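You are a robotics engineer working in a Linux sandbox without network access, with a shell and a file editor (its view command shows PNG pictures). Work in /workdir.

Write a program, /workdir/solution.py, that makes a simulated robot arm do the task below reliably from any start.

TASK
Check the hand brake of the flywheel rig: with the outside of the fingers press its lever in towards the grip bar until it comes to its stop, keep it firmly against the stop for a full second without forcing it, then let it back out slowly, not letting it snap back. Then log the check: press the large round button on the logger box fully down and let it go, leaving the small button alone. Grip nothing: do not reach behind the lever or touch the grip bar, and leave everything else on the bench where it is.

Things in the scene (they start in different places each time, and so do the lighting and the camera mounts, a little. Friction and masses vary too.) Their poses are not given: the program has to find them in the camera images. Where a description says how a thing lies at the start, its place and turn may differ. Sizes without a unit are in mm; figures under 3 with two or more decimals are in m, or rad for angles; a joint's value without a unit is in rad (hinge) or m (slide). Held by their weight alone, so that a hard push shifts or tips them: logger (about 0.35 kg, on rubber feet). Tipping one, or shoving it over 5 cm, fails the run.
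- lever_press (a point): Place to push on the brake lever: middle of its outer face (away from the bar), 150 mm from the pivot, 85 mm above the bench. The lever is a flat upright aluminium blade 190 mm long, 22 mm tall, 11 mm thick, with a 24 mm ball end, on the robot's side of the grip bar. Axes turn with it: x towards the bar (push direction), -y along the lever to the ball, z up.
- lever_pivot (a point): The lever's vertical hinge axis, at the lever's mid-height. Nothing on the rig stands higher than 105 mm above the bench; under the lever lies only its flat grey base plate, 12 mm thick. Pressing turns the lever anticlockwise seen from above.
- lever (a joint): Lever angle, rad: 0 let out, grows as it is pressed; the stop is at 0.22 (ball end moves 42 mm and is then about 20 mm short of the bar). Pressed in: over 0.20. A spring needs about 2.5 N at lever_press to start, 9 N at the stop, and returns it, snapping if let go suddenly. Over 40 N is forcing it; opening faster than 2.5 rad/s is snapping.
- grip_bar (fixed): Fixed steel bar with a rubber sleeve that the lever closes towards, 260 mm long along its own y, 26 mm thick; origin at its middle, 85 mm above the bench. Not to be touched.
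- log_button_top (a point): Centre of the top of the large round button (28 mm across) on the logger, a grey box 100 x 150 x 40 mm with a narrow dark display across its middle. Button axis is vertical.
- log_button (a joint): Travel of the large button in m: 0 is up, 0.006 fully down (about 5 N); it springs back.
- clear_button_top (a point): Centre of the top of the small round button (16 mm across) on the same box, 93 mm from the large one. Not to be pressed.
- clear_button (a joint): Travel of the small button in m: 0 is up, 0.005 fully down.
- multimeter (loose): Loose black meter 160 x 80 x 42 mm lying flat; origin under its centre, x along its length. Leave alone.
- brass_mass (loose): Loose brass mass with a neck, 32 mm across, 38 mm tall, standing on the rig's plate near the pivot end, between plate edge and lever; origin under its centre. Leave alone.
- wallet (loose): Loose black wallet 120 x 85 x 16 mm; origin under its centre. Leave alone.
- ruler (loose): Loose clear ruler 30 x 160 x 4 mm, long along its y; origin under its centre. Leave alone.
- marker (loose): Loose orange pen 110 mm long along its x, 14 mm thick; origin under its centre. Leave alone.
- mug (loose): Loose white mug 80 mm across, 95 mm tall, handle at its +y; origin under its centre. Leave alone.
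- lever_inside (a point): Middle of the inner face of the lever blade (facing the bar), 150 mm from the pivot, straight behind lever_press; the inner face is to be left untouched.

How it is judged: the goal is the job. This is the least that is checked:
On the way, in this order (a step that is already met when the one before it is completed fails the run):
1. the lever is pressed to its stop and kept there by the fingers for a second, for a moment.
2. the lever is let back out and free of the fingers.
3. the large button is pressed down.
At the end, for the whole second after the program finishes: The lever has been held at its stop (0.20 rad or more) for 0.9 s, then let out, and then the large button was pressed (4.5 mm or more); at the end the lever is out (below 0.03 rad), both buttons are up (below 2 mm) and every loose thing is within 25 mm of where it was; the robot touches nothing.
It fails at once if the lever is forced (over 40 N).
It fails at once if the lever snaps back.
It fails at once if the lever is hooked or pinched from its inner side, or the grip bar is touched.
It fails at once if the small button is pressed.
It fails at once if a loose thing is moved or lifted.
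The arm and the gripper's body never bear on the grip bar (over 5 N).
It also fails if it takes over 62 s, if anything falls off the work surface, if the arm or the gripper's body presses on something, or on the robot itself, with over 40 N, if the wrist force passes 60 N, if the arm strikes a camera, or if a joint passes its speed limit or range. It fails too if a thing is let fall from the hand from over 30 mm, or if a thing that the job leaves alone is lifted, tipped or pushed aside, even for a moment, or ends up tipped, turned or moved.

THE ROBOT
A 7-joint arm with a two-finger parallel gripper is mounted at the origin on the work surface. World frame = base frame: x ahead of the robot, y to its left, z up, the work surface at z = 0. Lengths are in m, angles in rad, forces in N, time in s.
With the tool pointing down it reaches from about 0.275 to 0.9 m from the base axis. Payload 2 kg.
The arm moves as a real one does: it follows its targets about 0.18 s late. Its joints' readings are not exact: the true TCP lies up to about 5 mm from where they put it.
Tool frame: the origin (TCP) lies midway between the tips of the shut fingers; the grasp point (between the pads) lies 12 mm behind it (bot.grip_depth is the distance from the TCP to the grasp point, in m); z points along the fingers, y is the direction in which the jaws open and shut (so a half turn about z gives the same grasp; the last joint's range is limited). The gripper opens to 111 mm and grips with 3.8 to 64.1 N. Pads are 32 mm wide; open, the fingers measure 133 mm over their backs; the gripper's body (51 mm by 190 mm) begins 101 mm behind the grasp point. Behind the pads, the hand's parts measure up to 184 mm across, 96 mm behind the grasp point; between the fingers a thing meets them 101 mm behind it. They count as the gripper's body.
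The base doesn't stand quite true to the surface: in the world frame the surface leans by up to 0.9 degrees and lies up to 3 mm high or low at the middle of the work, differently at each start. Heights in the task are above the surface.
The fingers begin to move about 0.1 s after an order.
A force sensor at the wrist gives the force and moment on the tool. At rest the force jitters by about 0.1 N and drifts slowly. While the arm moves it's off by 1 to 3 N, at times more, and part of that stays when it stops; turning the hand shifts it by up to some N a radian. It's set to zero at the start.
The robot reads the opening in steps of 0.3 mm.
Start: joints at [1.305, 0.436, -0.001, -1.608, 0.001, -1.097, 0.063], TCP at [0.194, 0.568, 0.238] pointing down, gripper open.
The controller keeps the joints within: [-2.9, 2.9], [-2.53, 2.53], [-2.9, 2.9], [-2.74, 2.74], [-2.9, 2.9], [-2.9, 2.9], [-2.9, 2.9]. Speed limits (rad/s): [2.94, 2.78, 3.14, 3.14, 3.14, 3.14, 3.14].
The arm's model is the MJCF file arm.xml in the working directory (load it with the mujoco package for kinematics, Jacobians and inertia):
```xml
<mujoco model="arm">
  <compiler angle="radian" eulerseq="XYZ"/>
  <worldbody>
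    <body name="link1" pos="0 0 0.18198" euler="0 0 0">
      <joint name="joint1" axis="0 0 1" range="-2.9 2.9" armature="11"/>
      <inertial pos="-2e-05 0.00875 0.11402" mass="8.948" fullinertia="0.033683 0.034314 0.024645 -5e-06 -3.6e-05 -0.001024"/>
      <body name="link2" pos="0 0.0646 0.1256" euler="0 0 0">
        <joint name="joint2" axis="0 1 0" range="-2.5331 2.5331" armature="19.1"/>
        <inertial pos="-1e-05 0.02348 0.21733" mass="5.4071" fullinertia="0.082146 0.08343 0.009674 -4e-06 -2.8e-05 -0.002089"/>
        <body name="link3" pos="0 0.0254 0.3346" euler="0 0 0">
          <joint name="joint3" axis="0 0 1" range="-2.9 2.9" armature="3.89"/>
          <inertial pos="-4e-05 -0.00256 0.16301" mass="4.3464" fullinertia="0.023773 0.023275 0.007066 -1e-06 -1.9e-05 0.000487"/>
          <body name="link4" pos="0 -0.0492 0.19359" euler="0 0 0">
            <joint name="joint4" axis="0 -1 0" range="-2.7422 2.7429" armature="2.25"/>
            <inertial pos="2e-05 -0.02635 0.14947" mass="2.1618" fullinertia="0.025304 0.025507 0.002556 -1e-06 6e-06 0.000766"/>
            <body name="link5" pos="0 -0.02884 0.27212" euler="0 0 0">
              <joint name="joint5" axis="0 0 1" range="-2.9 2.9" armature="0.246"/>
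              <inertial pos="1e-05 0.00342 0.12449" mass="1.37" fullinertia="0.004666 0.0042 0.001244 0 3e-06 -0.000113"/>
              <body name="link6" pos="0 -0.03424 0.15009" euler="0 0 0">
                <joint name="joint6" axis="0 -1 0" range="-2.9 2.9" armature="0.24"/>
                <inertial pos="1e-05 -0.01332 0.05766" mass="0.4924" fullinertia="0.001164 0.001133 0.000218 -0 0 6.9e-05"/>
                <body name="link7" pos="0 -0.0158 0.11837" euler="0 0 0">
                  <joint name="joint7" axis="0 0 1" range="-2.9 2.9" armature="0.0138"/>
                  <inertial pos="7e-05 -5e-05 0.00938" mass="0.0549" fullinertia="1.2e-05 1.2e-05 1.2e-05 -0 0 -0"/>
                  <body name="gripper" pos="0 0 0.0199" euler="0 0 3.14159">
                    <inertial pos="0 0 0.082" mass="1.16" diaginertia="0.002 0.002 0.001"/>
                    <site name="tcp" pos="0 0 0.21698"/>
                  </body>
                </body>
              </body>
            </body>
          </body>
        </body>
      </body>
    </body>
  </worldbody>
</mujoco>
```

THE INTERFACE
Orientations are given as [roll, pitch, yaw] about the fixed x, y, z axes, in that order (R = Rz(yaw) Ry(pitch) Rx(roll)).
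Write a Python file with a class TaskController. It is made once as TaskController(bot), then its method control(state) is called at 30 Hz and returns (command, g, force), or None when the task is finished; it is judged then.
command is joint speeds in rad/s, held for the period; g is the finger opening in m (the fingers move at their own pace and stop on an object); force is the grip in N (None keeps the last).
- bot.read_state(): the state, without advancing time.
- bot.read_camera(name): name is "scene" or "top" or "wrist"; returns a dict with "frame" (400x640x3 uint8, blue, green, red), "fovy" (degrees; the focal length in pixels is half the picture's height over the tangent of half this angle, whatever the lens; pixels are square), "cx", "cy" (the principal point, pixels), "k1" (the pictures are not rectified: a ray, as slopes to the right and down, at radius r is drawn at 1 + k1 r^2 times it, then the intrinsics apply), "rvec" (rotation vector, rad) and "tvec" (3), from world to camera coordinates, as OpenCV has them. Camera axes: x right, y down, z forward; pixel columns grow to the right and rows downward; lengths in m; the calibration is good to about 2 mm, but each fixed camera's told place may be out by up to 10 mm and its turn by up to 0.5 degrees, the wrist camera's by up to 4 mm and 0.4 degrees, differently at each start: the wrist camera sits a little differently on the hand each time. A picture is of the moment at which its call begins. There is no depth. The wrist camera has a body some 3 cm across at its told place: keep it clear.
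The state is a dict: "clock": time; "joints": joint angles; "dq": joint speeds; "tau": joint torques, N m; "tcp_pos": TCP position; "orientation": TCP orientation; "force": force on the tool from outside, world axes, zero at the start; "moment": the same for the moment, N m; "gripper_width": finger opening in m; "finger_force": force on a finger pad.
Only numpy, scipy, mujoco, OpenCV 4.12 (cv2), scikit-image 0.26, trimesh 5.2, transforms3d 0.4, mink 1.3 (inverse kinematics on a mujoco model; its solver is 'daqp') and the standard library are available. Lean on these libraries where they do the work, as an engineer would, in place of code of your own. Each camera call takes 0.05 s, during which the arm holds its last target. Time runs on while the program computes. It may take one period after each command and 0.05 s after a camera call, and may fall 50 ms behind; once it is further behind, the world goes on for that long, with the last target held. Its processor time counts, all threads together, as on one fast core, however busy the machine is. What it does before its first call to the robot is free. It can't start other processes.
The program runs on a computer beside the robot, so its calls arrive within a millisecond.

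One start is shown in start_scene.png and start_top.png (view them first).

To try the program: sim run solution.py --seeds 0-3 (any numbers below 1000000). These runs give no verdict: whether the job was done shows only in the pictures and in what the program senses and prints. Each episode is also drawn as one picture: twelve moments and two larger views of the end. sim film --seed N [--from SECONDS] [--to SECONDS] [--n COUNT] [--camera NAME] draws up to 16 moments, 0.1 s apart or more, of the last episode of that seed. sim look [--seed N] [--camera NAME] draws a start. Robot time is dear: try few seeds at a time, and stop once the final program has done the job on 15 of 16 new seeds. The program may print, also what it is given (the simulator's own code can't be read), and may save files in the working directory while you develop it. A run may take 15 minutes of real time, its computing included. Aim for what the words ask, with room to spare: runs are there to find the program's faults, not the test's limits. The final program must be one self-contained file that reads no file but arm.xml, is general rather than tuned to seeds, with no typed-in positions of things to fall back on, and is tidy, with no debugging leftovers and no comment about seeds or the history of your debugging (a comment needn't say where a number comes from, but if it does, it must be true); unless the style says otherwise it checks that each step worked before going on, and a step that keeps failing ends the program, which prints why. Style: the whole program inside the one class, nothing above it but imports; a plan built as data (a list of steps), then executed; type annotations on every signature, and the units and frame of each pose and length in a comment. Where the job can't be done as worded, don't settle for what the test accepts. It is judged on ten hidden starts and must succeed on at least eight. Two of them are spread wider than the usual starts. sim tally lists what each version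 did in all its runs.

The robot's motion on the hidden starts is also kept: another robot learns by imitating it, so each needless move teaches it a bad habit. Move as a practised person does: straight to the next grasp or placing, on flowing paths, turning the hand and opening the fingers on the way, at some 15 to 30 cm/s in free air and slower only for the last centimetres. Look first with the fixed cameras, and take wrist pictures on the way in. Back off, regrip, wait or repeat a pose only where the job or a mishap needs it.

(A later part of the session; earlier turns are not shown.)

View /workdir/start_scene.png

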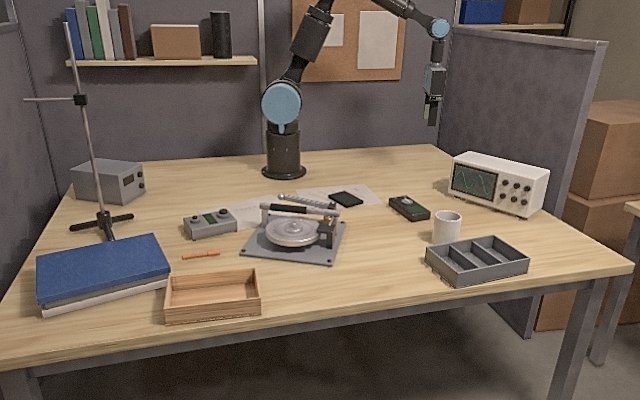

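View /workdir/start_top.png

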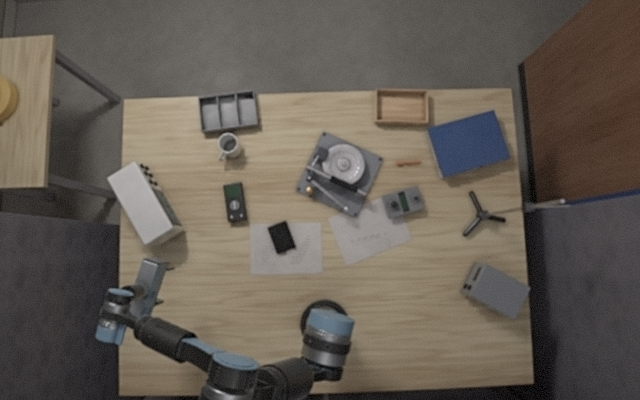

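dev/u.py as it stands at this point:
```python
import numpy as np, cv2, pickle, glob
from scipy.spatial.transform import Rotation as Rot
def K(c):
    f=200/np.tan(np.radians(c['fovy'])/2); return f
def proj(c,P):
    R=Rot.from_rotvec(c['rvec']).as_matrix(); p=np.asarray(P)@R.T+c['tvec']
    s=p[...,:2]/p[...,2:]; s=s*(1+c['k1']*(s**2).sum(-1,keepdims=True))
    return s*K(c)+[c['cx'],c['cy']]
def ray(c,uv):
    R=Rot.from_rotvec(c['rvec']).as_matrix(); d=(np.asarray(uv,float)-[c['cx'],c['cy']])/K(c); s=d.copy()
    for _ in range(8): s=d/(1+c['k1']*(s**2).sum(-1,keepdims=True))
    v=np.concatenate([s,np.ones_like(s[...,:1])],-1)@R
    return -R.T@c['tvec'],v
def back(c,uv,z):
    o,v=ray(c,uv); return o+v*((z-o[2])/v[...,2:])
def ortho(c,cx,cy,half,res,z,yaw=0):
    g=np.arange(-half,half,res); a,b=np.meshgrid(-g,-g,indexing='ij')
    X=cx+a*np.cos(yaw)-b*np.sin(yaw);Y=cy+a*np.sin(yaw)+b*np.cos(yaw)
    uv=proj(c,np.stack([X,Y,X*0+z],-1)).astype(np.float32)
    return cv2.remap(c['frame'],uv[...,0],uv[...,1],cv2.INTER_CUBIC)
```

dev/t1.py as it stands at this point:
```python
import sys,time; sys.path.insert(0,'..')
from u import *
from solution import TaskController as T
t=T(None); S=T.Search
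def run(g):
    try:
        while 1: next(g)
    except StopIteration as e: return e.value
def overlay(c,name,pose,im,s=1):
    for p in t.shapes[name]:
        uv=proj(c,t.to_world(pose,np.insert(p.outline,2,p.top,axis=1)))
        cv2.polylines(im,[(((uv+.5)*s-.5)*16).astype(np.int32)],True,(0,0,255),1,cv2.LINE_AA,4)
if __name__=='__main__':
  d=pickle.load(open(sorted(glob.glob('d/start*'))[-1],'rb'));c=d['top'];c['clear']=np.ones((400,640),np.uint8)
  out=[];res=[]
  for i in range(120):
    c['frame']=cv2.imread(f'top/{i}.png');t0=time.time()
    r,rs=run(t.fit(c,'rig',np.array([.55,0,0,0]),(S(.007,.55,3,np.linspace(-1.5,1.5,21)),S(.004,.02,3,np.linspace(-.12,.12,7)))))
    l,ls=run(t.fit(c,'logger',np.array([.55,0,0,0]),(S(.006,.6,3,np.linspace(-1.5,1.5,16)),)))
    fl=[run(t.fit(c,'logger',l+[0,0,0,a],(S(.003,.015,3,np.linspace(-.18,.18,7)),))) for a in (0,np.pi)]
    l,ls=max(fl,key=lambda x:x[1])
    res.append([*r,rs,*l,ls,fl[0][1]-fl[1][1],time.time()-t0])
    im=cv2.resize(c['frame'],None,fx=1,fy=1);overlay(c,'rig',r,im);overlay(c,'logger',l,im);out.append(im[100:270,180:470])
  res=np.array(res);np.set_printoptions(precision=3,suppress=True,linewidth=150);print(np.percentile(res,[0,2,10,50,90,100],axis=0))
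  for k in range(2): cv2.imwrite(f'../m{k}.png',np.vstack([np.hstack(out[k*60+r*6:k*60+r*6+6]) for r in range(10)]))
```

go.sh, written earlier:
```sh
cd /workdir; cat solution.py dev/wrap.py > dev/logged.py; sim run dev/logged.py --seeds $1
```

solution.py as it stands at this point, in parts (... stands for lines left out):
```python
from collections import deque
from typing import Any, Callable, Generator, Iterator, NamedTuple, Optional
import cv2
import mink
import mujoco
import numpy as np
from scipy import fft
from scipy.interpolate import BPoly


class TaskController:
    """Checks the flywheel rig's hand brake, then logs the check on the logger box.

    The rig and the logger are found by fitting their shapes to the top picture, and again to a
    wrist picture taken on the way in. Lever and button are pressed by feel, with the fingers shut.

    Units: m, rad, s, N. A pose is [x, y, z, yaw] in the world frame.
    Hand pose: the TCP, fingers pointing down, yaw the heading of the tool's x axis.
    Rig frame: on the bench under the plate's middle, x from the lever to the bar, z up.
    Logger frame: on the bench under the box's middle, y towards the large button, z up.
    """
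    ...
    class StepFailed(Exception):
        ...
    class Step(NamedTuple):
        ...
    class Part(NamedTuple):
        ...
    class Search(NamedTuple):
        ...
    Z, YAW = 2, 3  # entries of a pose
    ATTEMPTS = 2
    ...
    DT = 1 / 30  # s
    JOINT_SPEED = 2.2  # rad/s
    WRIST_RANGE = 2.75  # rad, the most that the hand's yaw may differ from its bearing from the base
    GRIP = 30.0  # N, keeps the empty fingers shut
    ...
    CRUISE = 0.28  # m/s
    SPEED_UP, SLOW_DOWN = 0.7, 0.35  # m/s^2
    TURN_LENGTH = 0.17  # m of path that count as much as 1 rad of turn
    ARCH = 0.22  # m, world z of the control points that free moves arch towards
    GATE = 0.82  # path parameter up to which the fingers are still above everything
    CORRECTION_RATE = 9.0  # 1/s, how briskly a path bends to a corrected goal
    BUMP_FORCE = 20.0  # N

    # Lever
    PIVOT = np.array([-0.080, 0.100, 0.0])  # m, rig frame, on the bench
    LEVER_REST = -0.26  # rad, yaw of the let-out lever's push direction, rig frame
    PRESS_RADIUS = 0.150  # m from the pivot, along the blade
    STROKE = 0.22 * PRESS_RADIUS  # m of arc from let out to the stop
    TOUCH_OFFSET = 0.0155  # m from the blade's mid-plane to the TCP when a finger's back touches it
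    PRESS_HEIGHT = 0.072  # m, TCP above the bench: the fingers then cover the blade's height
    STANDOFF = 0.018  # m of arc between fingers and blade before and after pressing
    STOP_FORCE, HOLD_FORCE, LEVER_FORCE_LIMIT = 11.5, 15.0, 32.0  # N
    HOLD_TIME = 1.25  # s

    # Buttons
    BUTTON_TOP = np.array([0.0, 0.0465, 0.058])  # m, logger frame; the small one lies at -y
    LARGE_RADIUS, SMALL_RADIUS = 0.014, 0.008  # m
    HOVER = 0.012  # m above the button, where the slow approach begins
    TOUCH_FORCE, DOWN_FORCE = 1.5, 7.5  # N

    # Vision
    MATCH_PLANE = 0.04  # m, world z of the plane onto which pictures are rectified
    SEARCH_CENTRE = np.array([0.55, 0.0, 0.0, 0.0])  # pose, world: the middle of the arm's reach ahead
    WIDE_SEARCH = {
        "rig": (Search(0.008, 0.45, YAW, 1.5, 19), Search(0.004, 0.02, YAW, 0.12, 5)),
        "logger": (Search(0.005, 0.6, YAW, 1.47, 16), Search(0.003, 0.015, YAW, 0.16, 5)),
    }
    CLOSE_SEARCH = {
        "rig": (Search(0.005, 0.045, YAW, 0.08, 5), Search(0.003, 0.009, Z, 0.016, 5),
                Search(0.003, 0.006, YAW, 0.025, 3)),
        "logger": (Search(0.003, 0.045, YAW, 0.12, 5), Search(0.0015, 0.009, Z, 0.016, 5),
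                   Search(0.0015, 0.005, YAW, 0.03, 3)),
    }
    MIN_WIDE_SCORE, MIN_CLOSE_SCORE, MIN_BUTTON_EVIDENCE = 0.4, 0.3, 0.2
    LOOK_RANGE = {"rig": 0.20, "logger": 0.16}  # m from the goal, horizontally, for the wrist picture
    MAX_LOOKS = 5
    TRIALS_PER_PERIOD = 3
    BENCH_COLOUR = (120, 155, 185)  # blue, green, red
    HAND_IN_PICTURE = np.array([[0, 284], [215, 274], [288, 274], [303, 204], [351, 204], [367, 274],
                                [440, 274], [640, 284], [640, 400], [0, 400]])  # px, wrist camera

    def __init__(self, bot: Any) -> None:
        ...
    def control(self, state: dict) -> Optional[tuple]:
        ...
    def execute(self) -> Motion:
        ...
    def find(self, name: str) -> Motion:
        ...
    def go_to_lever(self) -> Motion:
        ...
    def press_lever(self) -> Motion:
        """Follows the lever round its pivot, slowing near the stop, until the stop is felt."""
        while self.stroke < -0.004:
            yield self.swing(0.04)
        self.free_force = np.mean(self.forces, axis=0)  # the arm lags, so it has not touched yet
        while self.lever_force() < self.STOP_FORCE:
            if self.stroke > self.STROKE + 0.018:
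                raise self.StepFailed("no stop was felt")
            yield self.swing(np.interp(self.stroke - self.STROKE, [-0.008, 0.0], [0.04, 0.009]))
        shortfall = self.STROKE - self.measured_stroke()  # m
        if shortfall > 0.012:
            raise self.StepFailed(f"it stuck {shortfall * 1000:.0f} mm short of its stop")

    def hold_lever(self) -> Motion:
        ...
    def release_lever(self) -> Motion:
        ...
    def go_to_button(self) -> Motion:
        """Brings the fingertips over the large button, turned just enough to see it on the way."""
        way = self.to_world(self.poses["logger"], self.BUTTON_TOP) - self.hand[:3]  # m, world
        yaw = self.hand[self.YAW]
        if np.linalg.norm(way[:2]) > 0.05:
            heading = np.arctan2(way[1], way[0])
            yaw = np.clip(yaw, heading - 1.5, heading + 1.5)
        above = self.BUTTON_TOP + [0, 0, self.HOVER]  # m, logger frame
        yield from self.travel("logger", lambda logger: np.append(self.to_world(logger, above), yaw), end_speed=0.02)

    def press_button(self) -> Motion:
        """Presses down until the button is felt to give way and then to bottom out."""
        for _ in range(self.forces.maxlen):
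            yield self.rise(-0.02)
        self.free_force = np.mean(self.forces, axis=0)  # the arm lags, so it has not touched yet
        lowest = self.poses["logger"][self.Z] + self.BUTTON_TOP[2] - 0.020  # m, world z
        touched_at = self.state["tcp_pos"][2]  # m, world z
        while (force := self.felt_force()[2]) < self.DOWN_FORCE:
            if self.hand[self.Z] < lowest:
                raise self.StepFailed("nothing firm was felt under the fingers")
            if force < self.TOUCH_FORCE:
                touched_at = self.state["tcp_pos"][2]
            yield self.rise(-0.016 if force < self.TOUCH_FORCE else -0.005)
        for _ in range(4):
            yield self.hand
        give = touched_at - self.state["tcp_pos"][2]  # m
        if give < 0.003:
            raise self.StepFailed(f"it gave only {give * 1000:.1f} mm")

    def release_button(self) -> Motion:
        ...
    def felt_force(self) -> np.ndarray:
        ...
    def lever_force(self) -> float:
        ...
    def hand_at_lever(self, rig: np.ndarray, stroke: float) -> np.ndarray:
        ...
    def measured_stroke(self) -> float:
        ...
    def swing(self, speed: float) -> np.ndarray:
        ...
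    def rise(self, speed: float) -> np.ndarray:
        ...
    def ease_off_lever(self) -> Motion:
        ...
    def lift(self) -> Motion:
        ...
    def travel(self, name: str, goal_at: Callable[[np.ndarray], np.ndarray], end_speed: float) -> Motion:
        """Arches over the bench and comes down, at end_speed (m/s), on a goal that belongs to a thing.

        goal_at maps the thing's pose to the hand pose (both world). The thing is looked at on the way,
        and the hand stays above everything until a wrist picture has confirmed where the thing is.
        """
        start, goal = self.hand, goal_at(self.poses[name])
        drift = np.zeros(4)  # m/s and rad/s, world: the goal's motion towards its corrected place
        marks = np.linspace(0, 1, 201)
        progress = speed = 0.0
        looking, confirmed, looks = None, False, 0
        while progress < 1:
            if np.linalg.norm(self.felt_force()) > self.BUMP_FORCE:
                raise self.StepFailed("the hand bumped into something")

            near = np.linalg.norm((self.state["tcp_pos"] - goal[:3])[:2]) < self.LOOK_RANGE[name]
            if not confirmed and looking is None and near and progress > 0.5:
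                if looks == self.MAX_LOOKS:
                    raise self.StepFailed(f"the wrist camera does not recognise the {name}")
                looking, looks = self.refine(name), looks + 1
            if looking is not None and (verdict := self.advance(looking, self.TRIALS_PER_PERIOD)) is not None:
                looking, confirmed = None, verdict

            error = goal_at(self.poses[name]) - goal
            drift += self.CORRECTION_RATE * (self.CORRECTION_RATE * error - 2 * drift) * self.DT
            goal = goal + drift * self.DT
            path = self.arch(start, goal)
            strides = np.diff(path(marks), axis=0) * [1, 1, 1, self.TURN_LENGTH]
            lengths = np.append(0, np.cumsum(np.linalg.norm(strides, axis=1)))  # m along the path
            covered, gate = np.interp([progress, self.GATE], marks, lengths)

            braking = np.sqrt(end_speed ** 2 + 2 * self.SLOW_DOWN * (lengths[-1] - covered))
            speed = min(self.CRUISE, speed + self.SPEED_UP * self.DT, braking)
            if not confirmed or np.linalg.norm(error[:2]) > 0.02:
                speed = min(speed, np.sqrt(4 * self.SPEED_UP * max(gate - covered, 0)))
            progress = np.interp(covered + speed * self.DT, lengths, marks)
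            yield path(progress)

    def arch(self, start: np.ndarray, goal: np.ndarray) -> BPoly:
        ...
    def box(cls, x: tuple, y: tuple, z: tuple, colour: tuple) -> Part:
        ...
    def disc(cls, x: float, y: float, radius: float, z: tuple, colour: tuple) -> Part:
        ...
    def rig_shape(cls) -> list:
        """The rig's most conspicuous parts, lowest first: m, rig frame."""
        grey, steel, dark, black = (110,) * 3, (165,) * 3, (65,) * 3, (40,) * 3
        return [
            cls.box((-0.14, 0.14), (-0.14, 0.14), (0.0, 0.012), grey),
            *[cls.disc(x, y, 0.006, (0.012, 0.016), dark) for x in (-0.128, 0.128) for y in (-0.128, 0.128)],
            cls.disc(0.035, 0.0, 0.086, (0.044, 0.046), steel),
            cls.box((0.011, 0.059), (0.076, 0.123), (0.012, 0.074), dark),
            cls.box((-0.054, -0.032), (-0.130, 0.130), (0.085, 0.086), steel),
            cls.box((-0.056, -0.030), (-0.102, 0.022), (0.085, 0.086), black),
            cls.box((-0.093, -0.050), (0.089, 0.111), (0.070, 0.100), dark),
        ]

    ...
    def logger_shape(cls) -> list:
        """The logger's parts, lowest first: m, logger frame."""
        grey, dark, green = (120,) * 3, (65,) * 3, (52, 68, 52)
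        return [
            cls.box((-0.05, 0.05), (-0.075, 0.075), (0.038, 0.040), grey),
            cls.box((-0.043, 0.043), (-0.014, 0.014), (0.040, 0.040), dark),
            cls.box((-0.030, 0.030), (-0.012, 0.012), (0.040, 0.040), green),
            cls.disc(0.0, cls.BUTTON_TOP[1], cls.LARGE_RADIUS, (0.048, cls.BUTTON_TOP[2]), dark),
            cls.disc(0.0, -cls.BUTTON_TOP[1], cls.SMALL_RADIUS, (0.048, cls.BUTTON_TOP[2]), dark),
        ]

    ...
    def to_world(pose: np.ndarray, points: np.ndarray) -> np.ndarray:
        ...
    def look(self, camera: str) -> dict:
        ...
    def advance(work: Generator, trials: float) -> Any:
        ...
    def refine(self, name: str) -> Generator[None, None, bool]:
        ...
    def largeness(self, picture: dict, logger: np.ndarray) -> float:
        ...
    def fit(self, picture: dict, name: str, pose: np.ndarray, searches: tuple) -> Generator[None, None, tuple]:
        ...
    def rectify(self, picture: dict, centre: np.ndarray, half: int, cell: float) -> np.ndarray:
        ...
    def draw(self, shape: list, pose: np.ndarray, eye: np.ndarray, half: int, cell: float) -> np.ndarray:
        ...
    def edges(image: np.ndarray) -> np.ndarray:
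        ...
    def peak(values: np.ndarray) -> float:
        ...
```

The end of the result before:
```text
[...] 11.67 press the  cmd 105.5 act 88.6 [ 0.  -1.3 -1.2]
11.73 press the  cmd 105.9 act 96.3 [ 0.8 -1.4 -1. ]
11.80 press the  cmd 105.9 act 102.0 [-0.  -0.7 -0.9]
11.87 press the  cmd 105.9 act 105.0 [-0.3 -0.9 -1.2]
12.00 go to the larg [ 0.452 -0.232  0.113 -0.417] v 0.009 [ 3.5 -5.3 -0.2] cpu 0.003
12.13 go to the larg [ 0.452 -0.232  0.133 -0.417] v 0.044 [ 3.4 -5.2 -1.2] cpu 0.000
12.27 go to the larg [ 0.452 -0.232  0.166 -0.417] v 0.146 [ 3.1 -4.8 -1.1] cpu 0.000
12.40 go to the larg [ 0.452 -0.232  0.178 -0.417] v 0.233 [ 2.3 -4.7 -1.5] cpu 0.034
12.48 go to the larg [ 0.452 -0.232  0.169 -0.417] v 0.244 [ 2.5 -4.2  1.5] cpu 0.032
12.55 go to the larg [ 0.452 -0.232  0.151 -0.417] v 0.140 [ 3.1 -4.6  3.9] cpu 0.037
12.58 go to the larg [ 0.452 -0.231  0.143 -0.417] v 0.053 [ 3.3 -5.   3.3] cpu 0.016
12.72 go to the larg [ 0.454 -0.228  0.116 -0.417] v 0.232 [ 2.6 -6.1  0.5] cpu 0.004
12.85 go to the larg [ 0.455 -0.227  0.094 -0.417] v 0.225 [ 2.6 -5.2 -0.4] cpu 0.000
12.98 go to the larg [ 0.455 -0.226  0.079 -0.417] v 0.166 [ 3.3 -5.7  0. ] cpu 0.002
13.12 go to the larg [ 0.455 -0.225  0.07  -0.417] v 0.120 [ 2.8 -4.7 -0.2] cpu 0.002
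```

```bash
cd /workdir/dev; python -c "
from u import *
d=pickle.load(open(sorted(glob.glob('d/start*'))[-1],'rb'))
a=cv2.resize(d['scene']['frame'][120:260,420:580],None,fx=5,fy=5,interpolation=2);b=cv2.resize(d['top']['frame'][130:270,80:240],None,fx=5,fy=5,interpolation=2)
cv2.imwrite('../m0.png',np.hstack([a,b]))
from t1 import *
class B:
    def read_camera(s,n): return s.c
t.bot=B();r=[]
for i in range(120):
    t.bot.c=dict(d['top'],frame=cv2.imread(f'top/{i}.png'));p,s=run(t.fit(t.look('top'),'logger',t.SEARCH_CENTRE,t.WIDE_SEARCH['logger']));r.append([i,*t.to_world(p,t.BUTTON_TOP)[:2]])
r=np.array(r);np.set_printoptions(precision=3,suppress=True);print(r[np.argsort(-(r[:,2]*.85-r[:,1]*.5))[:8]],r[np.argsort(r[:,2])[:4]])
"
```

View /workdir/m0.png

```text
[[93.     0.379  0.455]
 [86.     0.381  0.447]
 [96.     0.449  0.473]
 [15.     0.498  0.494]
 [25.     0.484  0.486]
 [50.     0.496  0.49 ]
 [70.     0.436  0.447]
 [58.     0.473  0.467]] [[ 37.      0.452  -0.446]
 [ 57.      0.509  -0.443]
 [108.      0.458  -0.436]
 [ 77.      0.411  -0.435]]
```

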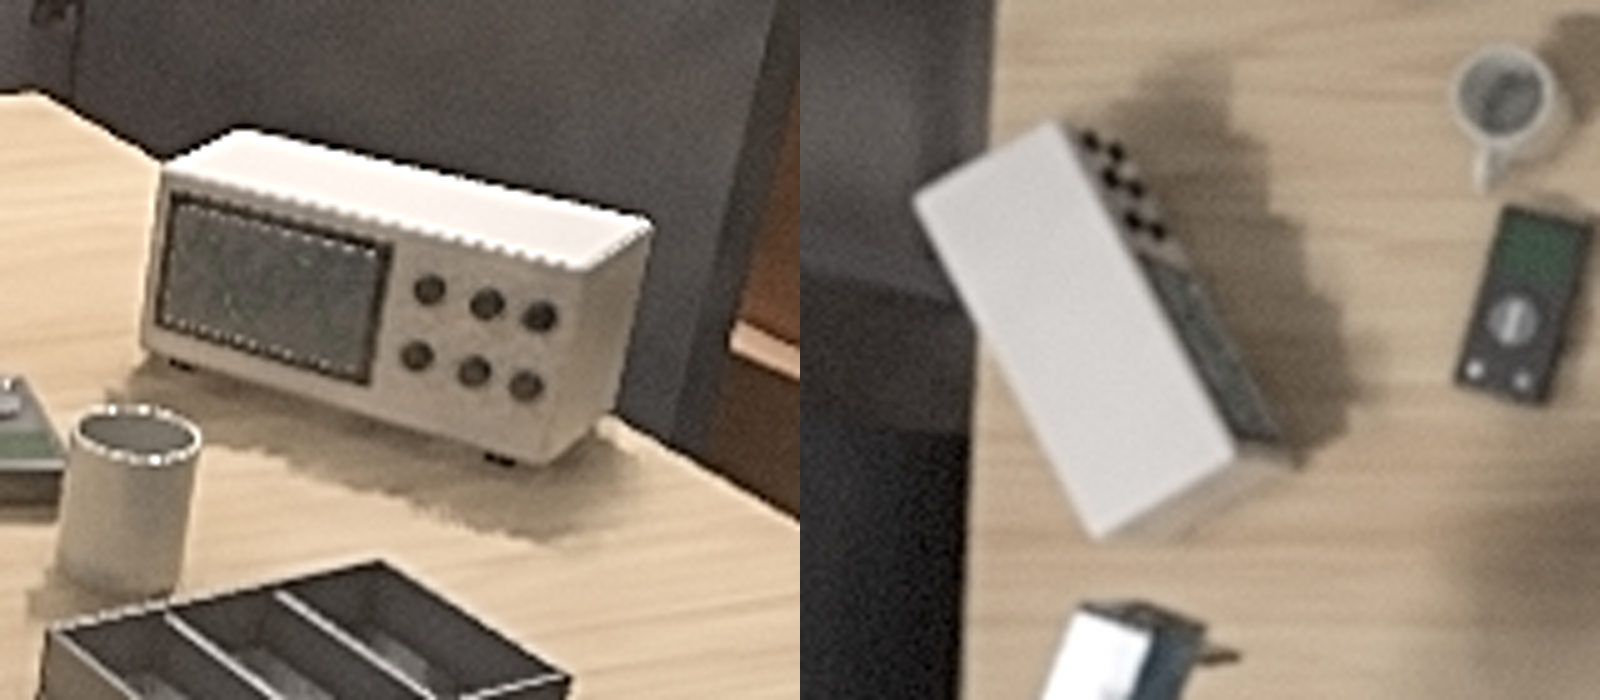

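```bash
cd /workdir/dev; python -c "
from u import *
d=pickle.load(open(sorted(glob.glob('d/start*'))[-1],'rb'))
for a,b in (((163,172),(1234,455)),((582,268),(1055,122)),((650,220),(915,197))):
    A=np.zeros((3,3));B=np.zeros(3)
    for c,uv in((d['scene'],np.array(a)/5+[419.6,119.6]),(d['top'],(np.array(b)-[800,0])/5+[79.6,129.6])):
        o,v=ray(c,uv);v/=np.linalg.norm(v);M=np.eye(3)-np.outer(v,v);A+=M;B+=M@o
    print(np.linalg.solve(A,B))
"
```

```text
[0.40869679 0.56624978 0.18452879]
[0.66711838 0.71560286 0.1870166 ]
[0.60831613 0.82024064 0.19207103]
```

```bash
cd /workdir; python - <<'E'
s=open('solution.py').read()
def rep(a,b):
    global s
    assert s.count(a)==1,a
    s=s.replace(a,b)
rep("PRESS_HEIGHT = 0.072  # m, TCP above the bench: the fingers then cover the blade's height","PRESS_HEIGHT = 0.076  # m, TCP above the bench: the fingertips are then near the blade's lower edge")
rep("STANDOFF = 0.018","STANDOFF = 0.022")
rep("while self.stroke < -0.004:","while self.stroke < -0.008:")
rep("    HOVER = 0.012  # m above the button, where the slow approach begins\n","    TIP_OFFSET = 0.006  # m, TCP above the button's top when the fingertips touch it\n    HOVER = 0.011  # m above that, where the slow approach begins\n")
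rep("TOUCH_FORCE, DOWN_FORCE = 1.5, 7.5","TOUCH_FORCE, DOWN_FORCE = 1.2, 7.0")
rep("[0, 0, self.HOVER]","[0, 0, self.TIP_OFFSET + self.HOVER]")
rep("self.BUTTON_TOP[2] - 0.020","self.BUTTON_TOP[2] - 0.016")
rep("yield self.rise(-0.02)\n","yield self.rise(-0.016)\n")
rep("yield self.rise(-0.016 if force < self.TOUCH_FORCE else -0.005)","yield self.rise(-np.interp(force, [0.7, 1.7, 4.5], [0.016, 0.007, 0.003]))")
rep('''        """Brings the fingertips over the large button, turned just enough to see it on the way."""
''','''        """Brings the fingertips over the large button.

        The hand turns to face where it is going, so that its camera sees the logger and its body is narrow
        towards whatever stands beyond. It turns more than a quarter turn only if the camera needs it.
        """
''')
rep("""            yaw = np.clip(yaw, heading - 1.5, heading + 1.5)
""","""            yaw = np.clip(heading, yaw - np.pi / 2, yaw + np.pi / 2)
            yaw = np.clip(yaw, heading - self.VIEW_ANGLE, heading + self.VIEW_ANGLE)
""")
rep('''    LOOK_RANGE = {"rig": 0.20, "logger": 0.16}  # m from the goal, horizontally, for the wrist picture
''','''    LOOK_RANGES = (0.18, 0.085)  # m from the goal, horizontally, at which wrist pictures are taken
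    VIEW_ANGLE = 1.4  # rad each side of the tool's x axis within which the hand does not hide the bench
''')
rep('''            near = np.linalg.norm((self.state["tcp_pos"] - goal[:3])[:2]) < self.LOOK_RANGE[name]
            if not confirmed and looking is None and near and progress > 0.5:
''','''            distance = np.linalg.norm((self.state["tcp_pos"] - goal[:3])[:2])  # m
            due = distance < self.LOOK_RANGES[looks] if looks < len(self.LOOK_RANGES) else not confirmed
            if due and looking is None and progress > 0.5:
''')
rep("looking, confirmed = None, verdict","looking, confirmed = None, confirmed or verdict")
rep('''        grey, dark, green = (120,) * 3, (65,) * 3, (52, 68, 52)
        return [
            cls.box((-0.05, 0.05), (-0.075, 0.075), (0.038, 0.040), grey),''','''        shaded, grey, dark, green = (80, 85, 92), (120,) * 3, (65,) * 3, (52, 68, 52)
        return [
            cls.box((-0.05, 0.05), (-0.075, 0.075), (0.004, 0.040), shaded),
            cls.box((-0.05, 0.05), (-0.075, 0.075), (0.038, 0.040), grey),''')
rep("""and again to a
    wrist picture taken on the way in.""","""and again to
    wrist pictures taken on the way in.""")
open('solution.py','w').write(s)
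E
cd dev; cat > t7.py <<'E'
from t1 import *
np.set_printoptions(precision=3,suppress=True,linewidth=170)
d=pickle.load(open(sorted(glob.glob('d/start*'))[-1],'rb'))
class B:
    def read_camera(s,n): return s.c
t.bot=B();r=[]
for i in range(120):
    t.bot.c=dict(d['top'],frame=cv2.imread(f'top/{i}.png'));c=t.look('top');W=t.WIDE_SEARCH['logger']
    p,s1=run(t.fit(c,'logger',t.SEARCH_CENTRE,W[:1]));p,s=run(t.fit(c,'logger',p,W[1:]))
    cv2.circle(c['clear'],proj(c,p[:3]).astype(int),22,0,-1);q,s2=run(t.fit(c,'logger',t.SEARCH_CENTRE,W[:1]))
    r.append([*p,s,s1-s2])
print(np.percentile(r,[0,2,10,50,100],axis=0))
E
python t7.py; cd ..; bash dev/go.sh 0,53,96,37 ; cd dev; python summ.py 4
```

View /workdir/m0.png

```text
[[ 0.354 -0.487  0.    -0.756  0.545  0.111]
 [ 0.379 -0.481  0.    -0.691  0.556  0.132]
 [ 0.411 -0.404  0.    -0.448  0.591  0.199]
 [ 0.486 -0.     0.     0.019  0.672  0.297]
 [ 0.648  0.461  0.     0.829  0.792  0.464]]
seed 0: ran (14.28 s)
  peaks (forces smoothed over 0.04 s; joint_speed as a share of its limit): {'wrist_N': 18.64, 'joint_speed': 0.4}
  printed:
    0.00-0.00 rig [ 0.6872 -0.0822  0.     -0.4875] 0.81
    0.00-0.00 logger [ 0.4611 -0.2739  0.     -0.0492] 0.64
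    2.37-2.55 rig [ 0.6797 -0.0789  0.0032 -0.4739] 0.51
    2.75-2.93 rig [ 0.6803 -0.0805  0.0037 -0.4813] 0.58
    9.73-9.92 logger [ 0.4522 -0.2733 -0.0049 -0.025 ] 0.52
    largeness 0.44
    largeness -0.38
    10.02-10.20 logger [ 0.4524 -0.2725 -0.0071 -0.0213] 0.63
    largeness 0.47
    largeness -0.18
    Brake checked and logged.
    key 0.680_-0.080
seed 53: ran (14.55 s)
  peaks (forces smoothed over 0.04 s; joint_speed as a share of its limit): {'wrist_N': 16.86, 'joint_speed': 0.44}
  printed:
    0.00-0.00 rig [0.5573 0.1502 0.     0.8376] 0.75
    0.00-0.00 logger [ 0.4559 -0.2582  0.      0.3319] 0.64
    2.17-2.35 rig [5.581e-01 1.641e-01 5.000e-04 8.336e-01] 0.36
    2.52-2.70 rig [0.5581 0.1632 0.0026 0.8407] 0.52
    9.70-9.88 logger [ 0.4573 -0.2514 -0.0047  0.3288] 0.53
    largeness 0.41
    largeness -0.27
    10.08-10.27 logger [ 0.4581 -0.2491 -0.0017  0.3206] 0.61
    largeness 0.37
    largeness -0.31
    Brake checked and logged.
    key 0.558_0.163
seed 96: ran (15.27 s, 0.06 s of it while the program computed)
  peaks (forces smoothed over 0.04 s; joint_speed as a share of its limit): {'wrist_N': 20.7, 'joint_speed': 0.23}
  printed:
    0.00-0.00 rig [0.5943 0.0252 0.     0.1935] 0.76
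    0.00-0.00 logger [ 0.4352  0.4309  0.     -0.0892] 0.56
    2.26-2.44 rig [0.6008 0.0291 0.0018 0.1987] 0.51
    2.64-2.83 rig [0.6016 0.0283 0.002  0.1975] 0.63
    10.16-10.34 logger [ 4.405e-01  4.359e-01  2.000e-04 -8.770e-02] 0.67
    largeness 0.52
    largeness -0.08
    10.54-10.72 logger [ 0.4404  0.4361 -0.0027 -0.0859] 0.71
    largeness 0.53
    largeness 0.04
    Brake checked and logged.
    key 0.602_0.028
seed 37: ran (15.65 s, 0.07 s of it while the program computed)
  peaks (forces smoothed over 0.04 s; joint_speed as a share of its limit): {'wrist_N': 20.33, 'joint_speed': 0.32}
  printed:
    0.00-0.00 rig [ 0.7396  0.0903  0.     -0.1583] 0.76
    0.00-0.00 logger [ 0.4357 -0.4585  0.     -0.5879] 0.72
    2.13-2.32 rig [ 0.7318  0.0928 -0.0024 -0.1571] 0.52
    2.52-2.70 rig [ 7.326e-01  9.130e-02  7.000e-04 -1.616e-01] 0.62
    10.70-10.88 logger [ 0.4294 -0.4548  0.0047 -0.5982] 0.76
    largeness 0.4
    largeness -0.34
    11.08-11.27 logger [ 0.4291 -0.4557  0.0034 -0.5957] 0.69
    largeness 0.39
    largeness -0.37
    Brake checked and logged.
    key 0.733_0.091
seed 0 drawn, picture: /workdir/pics/film_14_0.png
seed 37 drawn, picture: /workdir/pics/film_14_37.png
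seed 53 drawn, picture: /workdir/pics/film_14_53.png
seed 96 drawn, picture: /workdir/pics/film_14_96.png
4 run
_0.558_0.163 lever touch -1.4 stop 32.1 at-stop 1.80s fmax 14.8 |F| 17.4 open 0.27rad/s end -14.5 | btn touch 69.8 low 63.2 f 12.6 | qmax [0.5 2.1 2.2] 3.0 1.9 1.3 1.8 2.6 1.6 0.8
_0.602_0.028 lever touch -1.5 stop 32.4 at-stop 1.83s fmax 15.0 |F| 21.1 open 0.30rad/s end -14.6 | btn touch 64.4 low 58.2 f 9.6 | qmax [0.7 2.1 1.8] 3.0 2.0 1.3 1.8 2.7 1.9 0.8
0.680_-0.080 lever touch -1.3 stop 33.3 at-stop 1.73s fmax 15.3 |F| 20.1 open 0.27rad/s end -14.7 | btn touch 72.1 low 65.6 f 12.0 | qmax [0.6 2.  1.2] 3.2 2.1 1.3 1.8 2.2 1.3 0.8
_0.733_0.091 lever touch 2.6 stop 34.9 at-stop 1.87s fmax 15.2 |F| 20.3 open 0.28rad/s end -14.6 | btn touch 66.2 low 60.0 f 9.8 | qmax [0.7 1.9 1.3] 2.9 2.3 1.3 1.9 3.0 1.8 0.8
```

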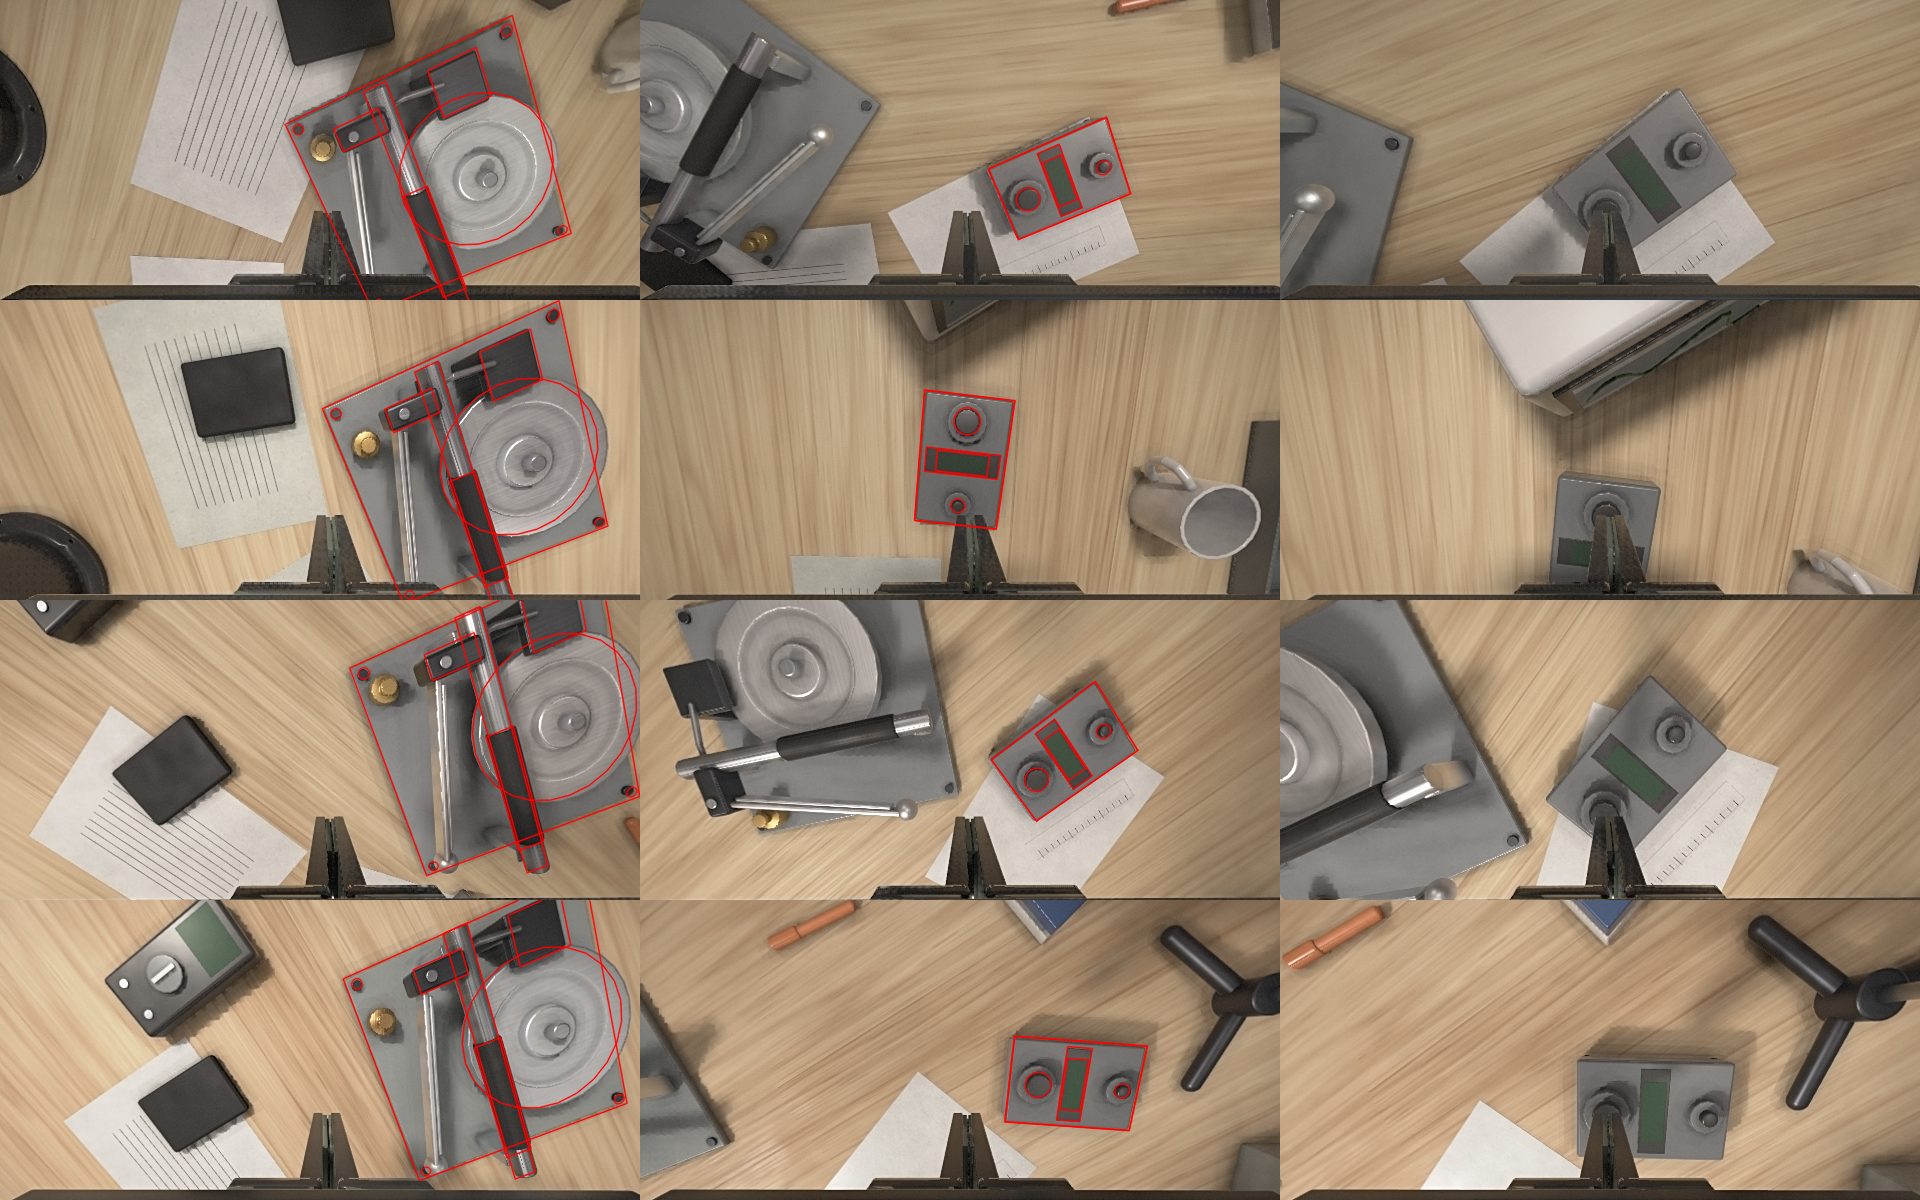

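```bash
cd /workdir/dev; cat > t8.py <<'E'
from t1 import *
class B:
    def read_camera(s,n): return s.c
t.bot=B();D=[]
for f in sorted(glob.glob('d/run*'))[-4:]:
    log,fits,poses,last=pickle.load(open(f,'rb'));D+=[(x[0],x[3][0]) for x in fits if x[1]=='rig'][1:]
base=t.rig_shape()
for z in(.046,.054,.058,.062,.066):
  o=[]
  for r in(.083,.085,.087,.089):
    t.shapes['rig']=base[:5]+[t.disc(.035,0,r,(z-.002,z),(165,)*3)]+base[6:]
    o.append(np.mean([run(t.fit(c,'rig',p,t.CLOSE_SEARCH['rig'][1:2]))[1] for c,p in D]))
  print(z,np.round(o,3))
E
python t8.py; sim film --seed 96 --from 2.6 --to 9 --n 12 --camera wrist
```

```text
0.046 [0.53  0.534 0.534 0.529]
0.054 [0.547 0.547 0.541 0.53 ]
0.058 [0.542 0.539 0.533 0.524]
0.062 [0.532 0.528 0.522 0.512]
0.066 [0.521 0.514 0.507 0.498]
picture: /workdir/dev/pics/part_0_96.png
```

View /workdir/dev/pics/part_0_96.png

```bash
cd /workdir; sed -i 's/cls.disc(0.035, 0.0, 0.086, (0.044, 0.046), steel)/cls.disc(0.035, 0.0, 0.085, (0.052, 0.054), steel)/; s/TIP_OFFSET = 0.006 /TIP_OFFSET = 0.009 /; s/HOVER = 0.011/HOVER = 0.012/; s/self.free_force = np.mean(self.forces/self.free_force = np.median(self.forces/' solution.py
cat solution.py dev/wrap.py > dev/forced.py; cat >> dev/forced.py <<'E'
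    WRIST_RANGE=0.0
    def find(s,name):
        yield from super().find(name)
        if name=='logger': s.poses[name][3]+=np.pi
E
sim run dev/forced.py --seeds 53,15; cd dev; python summ.py 2
```

View /workdir/m0.png

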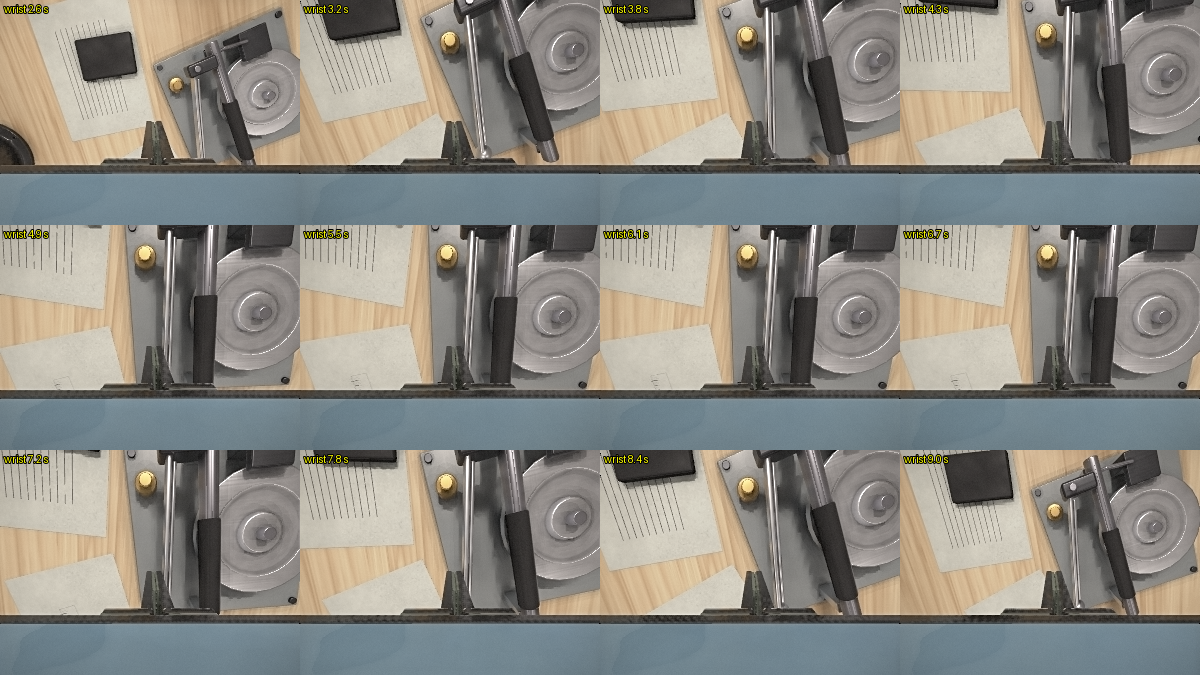

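```text
seed 53: ran (15.38 s)
  peaks (forces smoothed over 0.04 s; joint_speed as a share of its limit): {'wrist_N': 18.14, 'joint_speed': 0.42}
  printed:
    0.00-0.00 rig [0.5571 0.1502 0.     0.8376] 0.75
    0.00-0.00 logger [ 0.4559 -0.2582  0.      0.3319] 0.64
    2.67-2.85 rig [0.5602 0.1612 0.0021 0.8401] 0.56
    3.05-3.23 rig [0.5594 0.1599 0.0053 0.8302] 0.46
    10.17-10.35 logger [ 4.5960e-01 -2.4840e-01  2.2000e-03  3.4675e+00] 0.52
    largeness -0.1
    largeness 0.43
    10.45-10.63 logger [ 4.5930e-01 -2.4880e-01  4.0000e-04  6.6084e+00] 0.62
    largeness 0.61
    largeness -0.15
    Brake checked and logged.
    key 0.559_0.160
seed 15: ran (17.38 s)
  peaks (forces smoothed over 0.04 s; joint_speed as a share of its limit): {'wrist_N': 22.25, 'joint_speed': 0.47}
  printed:
    0.00-0.00 rig [ 0.6243 -0.062   0.     -0.2812] 0.66
    0.00-0.00 logger [0.4991 0.4962 0.     0.7222] 0.67
    3.30-3.48 rig [ 0.6294 -0.0682  0.0022 -0.2953] 0.59
    3.72-3.90 rig [ 0.6272 -0.0695  0.0054 -0.2722] 0.39
    11.93-12.12 logger [0.4978 0.4985 0.0071 3.867 ] 0.62
    largeness -0.23
    largeness 0.53
    12.45-12.63 logger [4.9630e-01 5.0100e-01 4.4000e-03 7.0163e+00] 0.6
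    largeness 0.35
    largeness -0.19
    Brake checked and logged.
    key 0.627_-0.070
seed 15 drawn, picture: /workdir/pics/film_16_15.png
seed 53 drawn, picture: /workdir/pics/film_16_53.png
2 run
_0.559_0.160 lever touch 1.2 stop 34.3 at-stop 1.90s fmax 14.8 |F| 17.8 open 0.27rad/s end -14.0 | btn touch 67.6 low 61.0 f 12.9 | qmax [0.5 2.1 1.5] 3.5 2.2 1.3 1.8 2.1 2.0 0.8
0.627_-0.070 lever touch -1.5 stop 32.5 at-stop 1.90s fmax 14.9 |F| 22.0 open 0.28rad/s end -14.9 | btn touch 63.8 low 57.5 f 8.6 | qmax [0.8 2.1 2.4] 4.1 2.2 1.3 1.8 3.4 2.2 0.8
```

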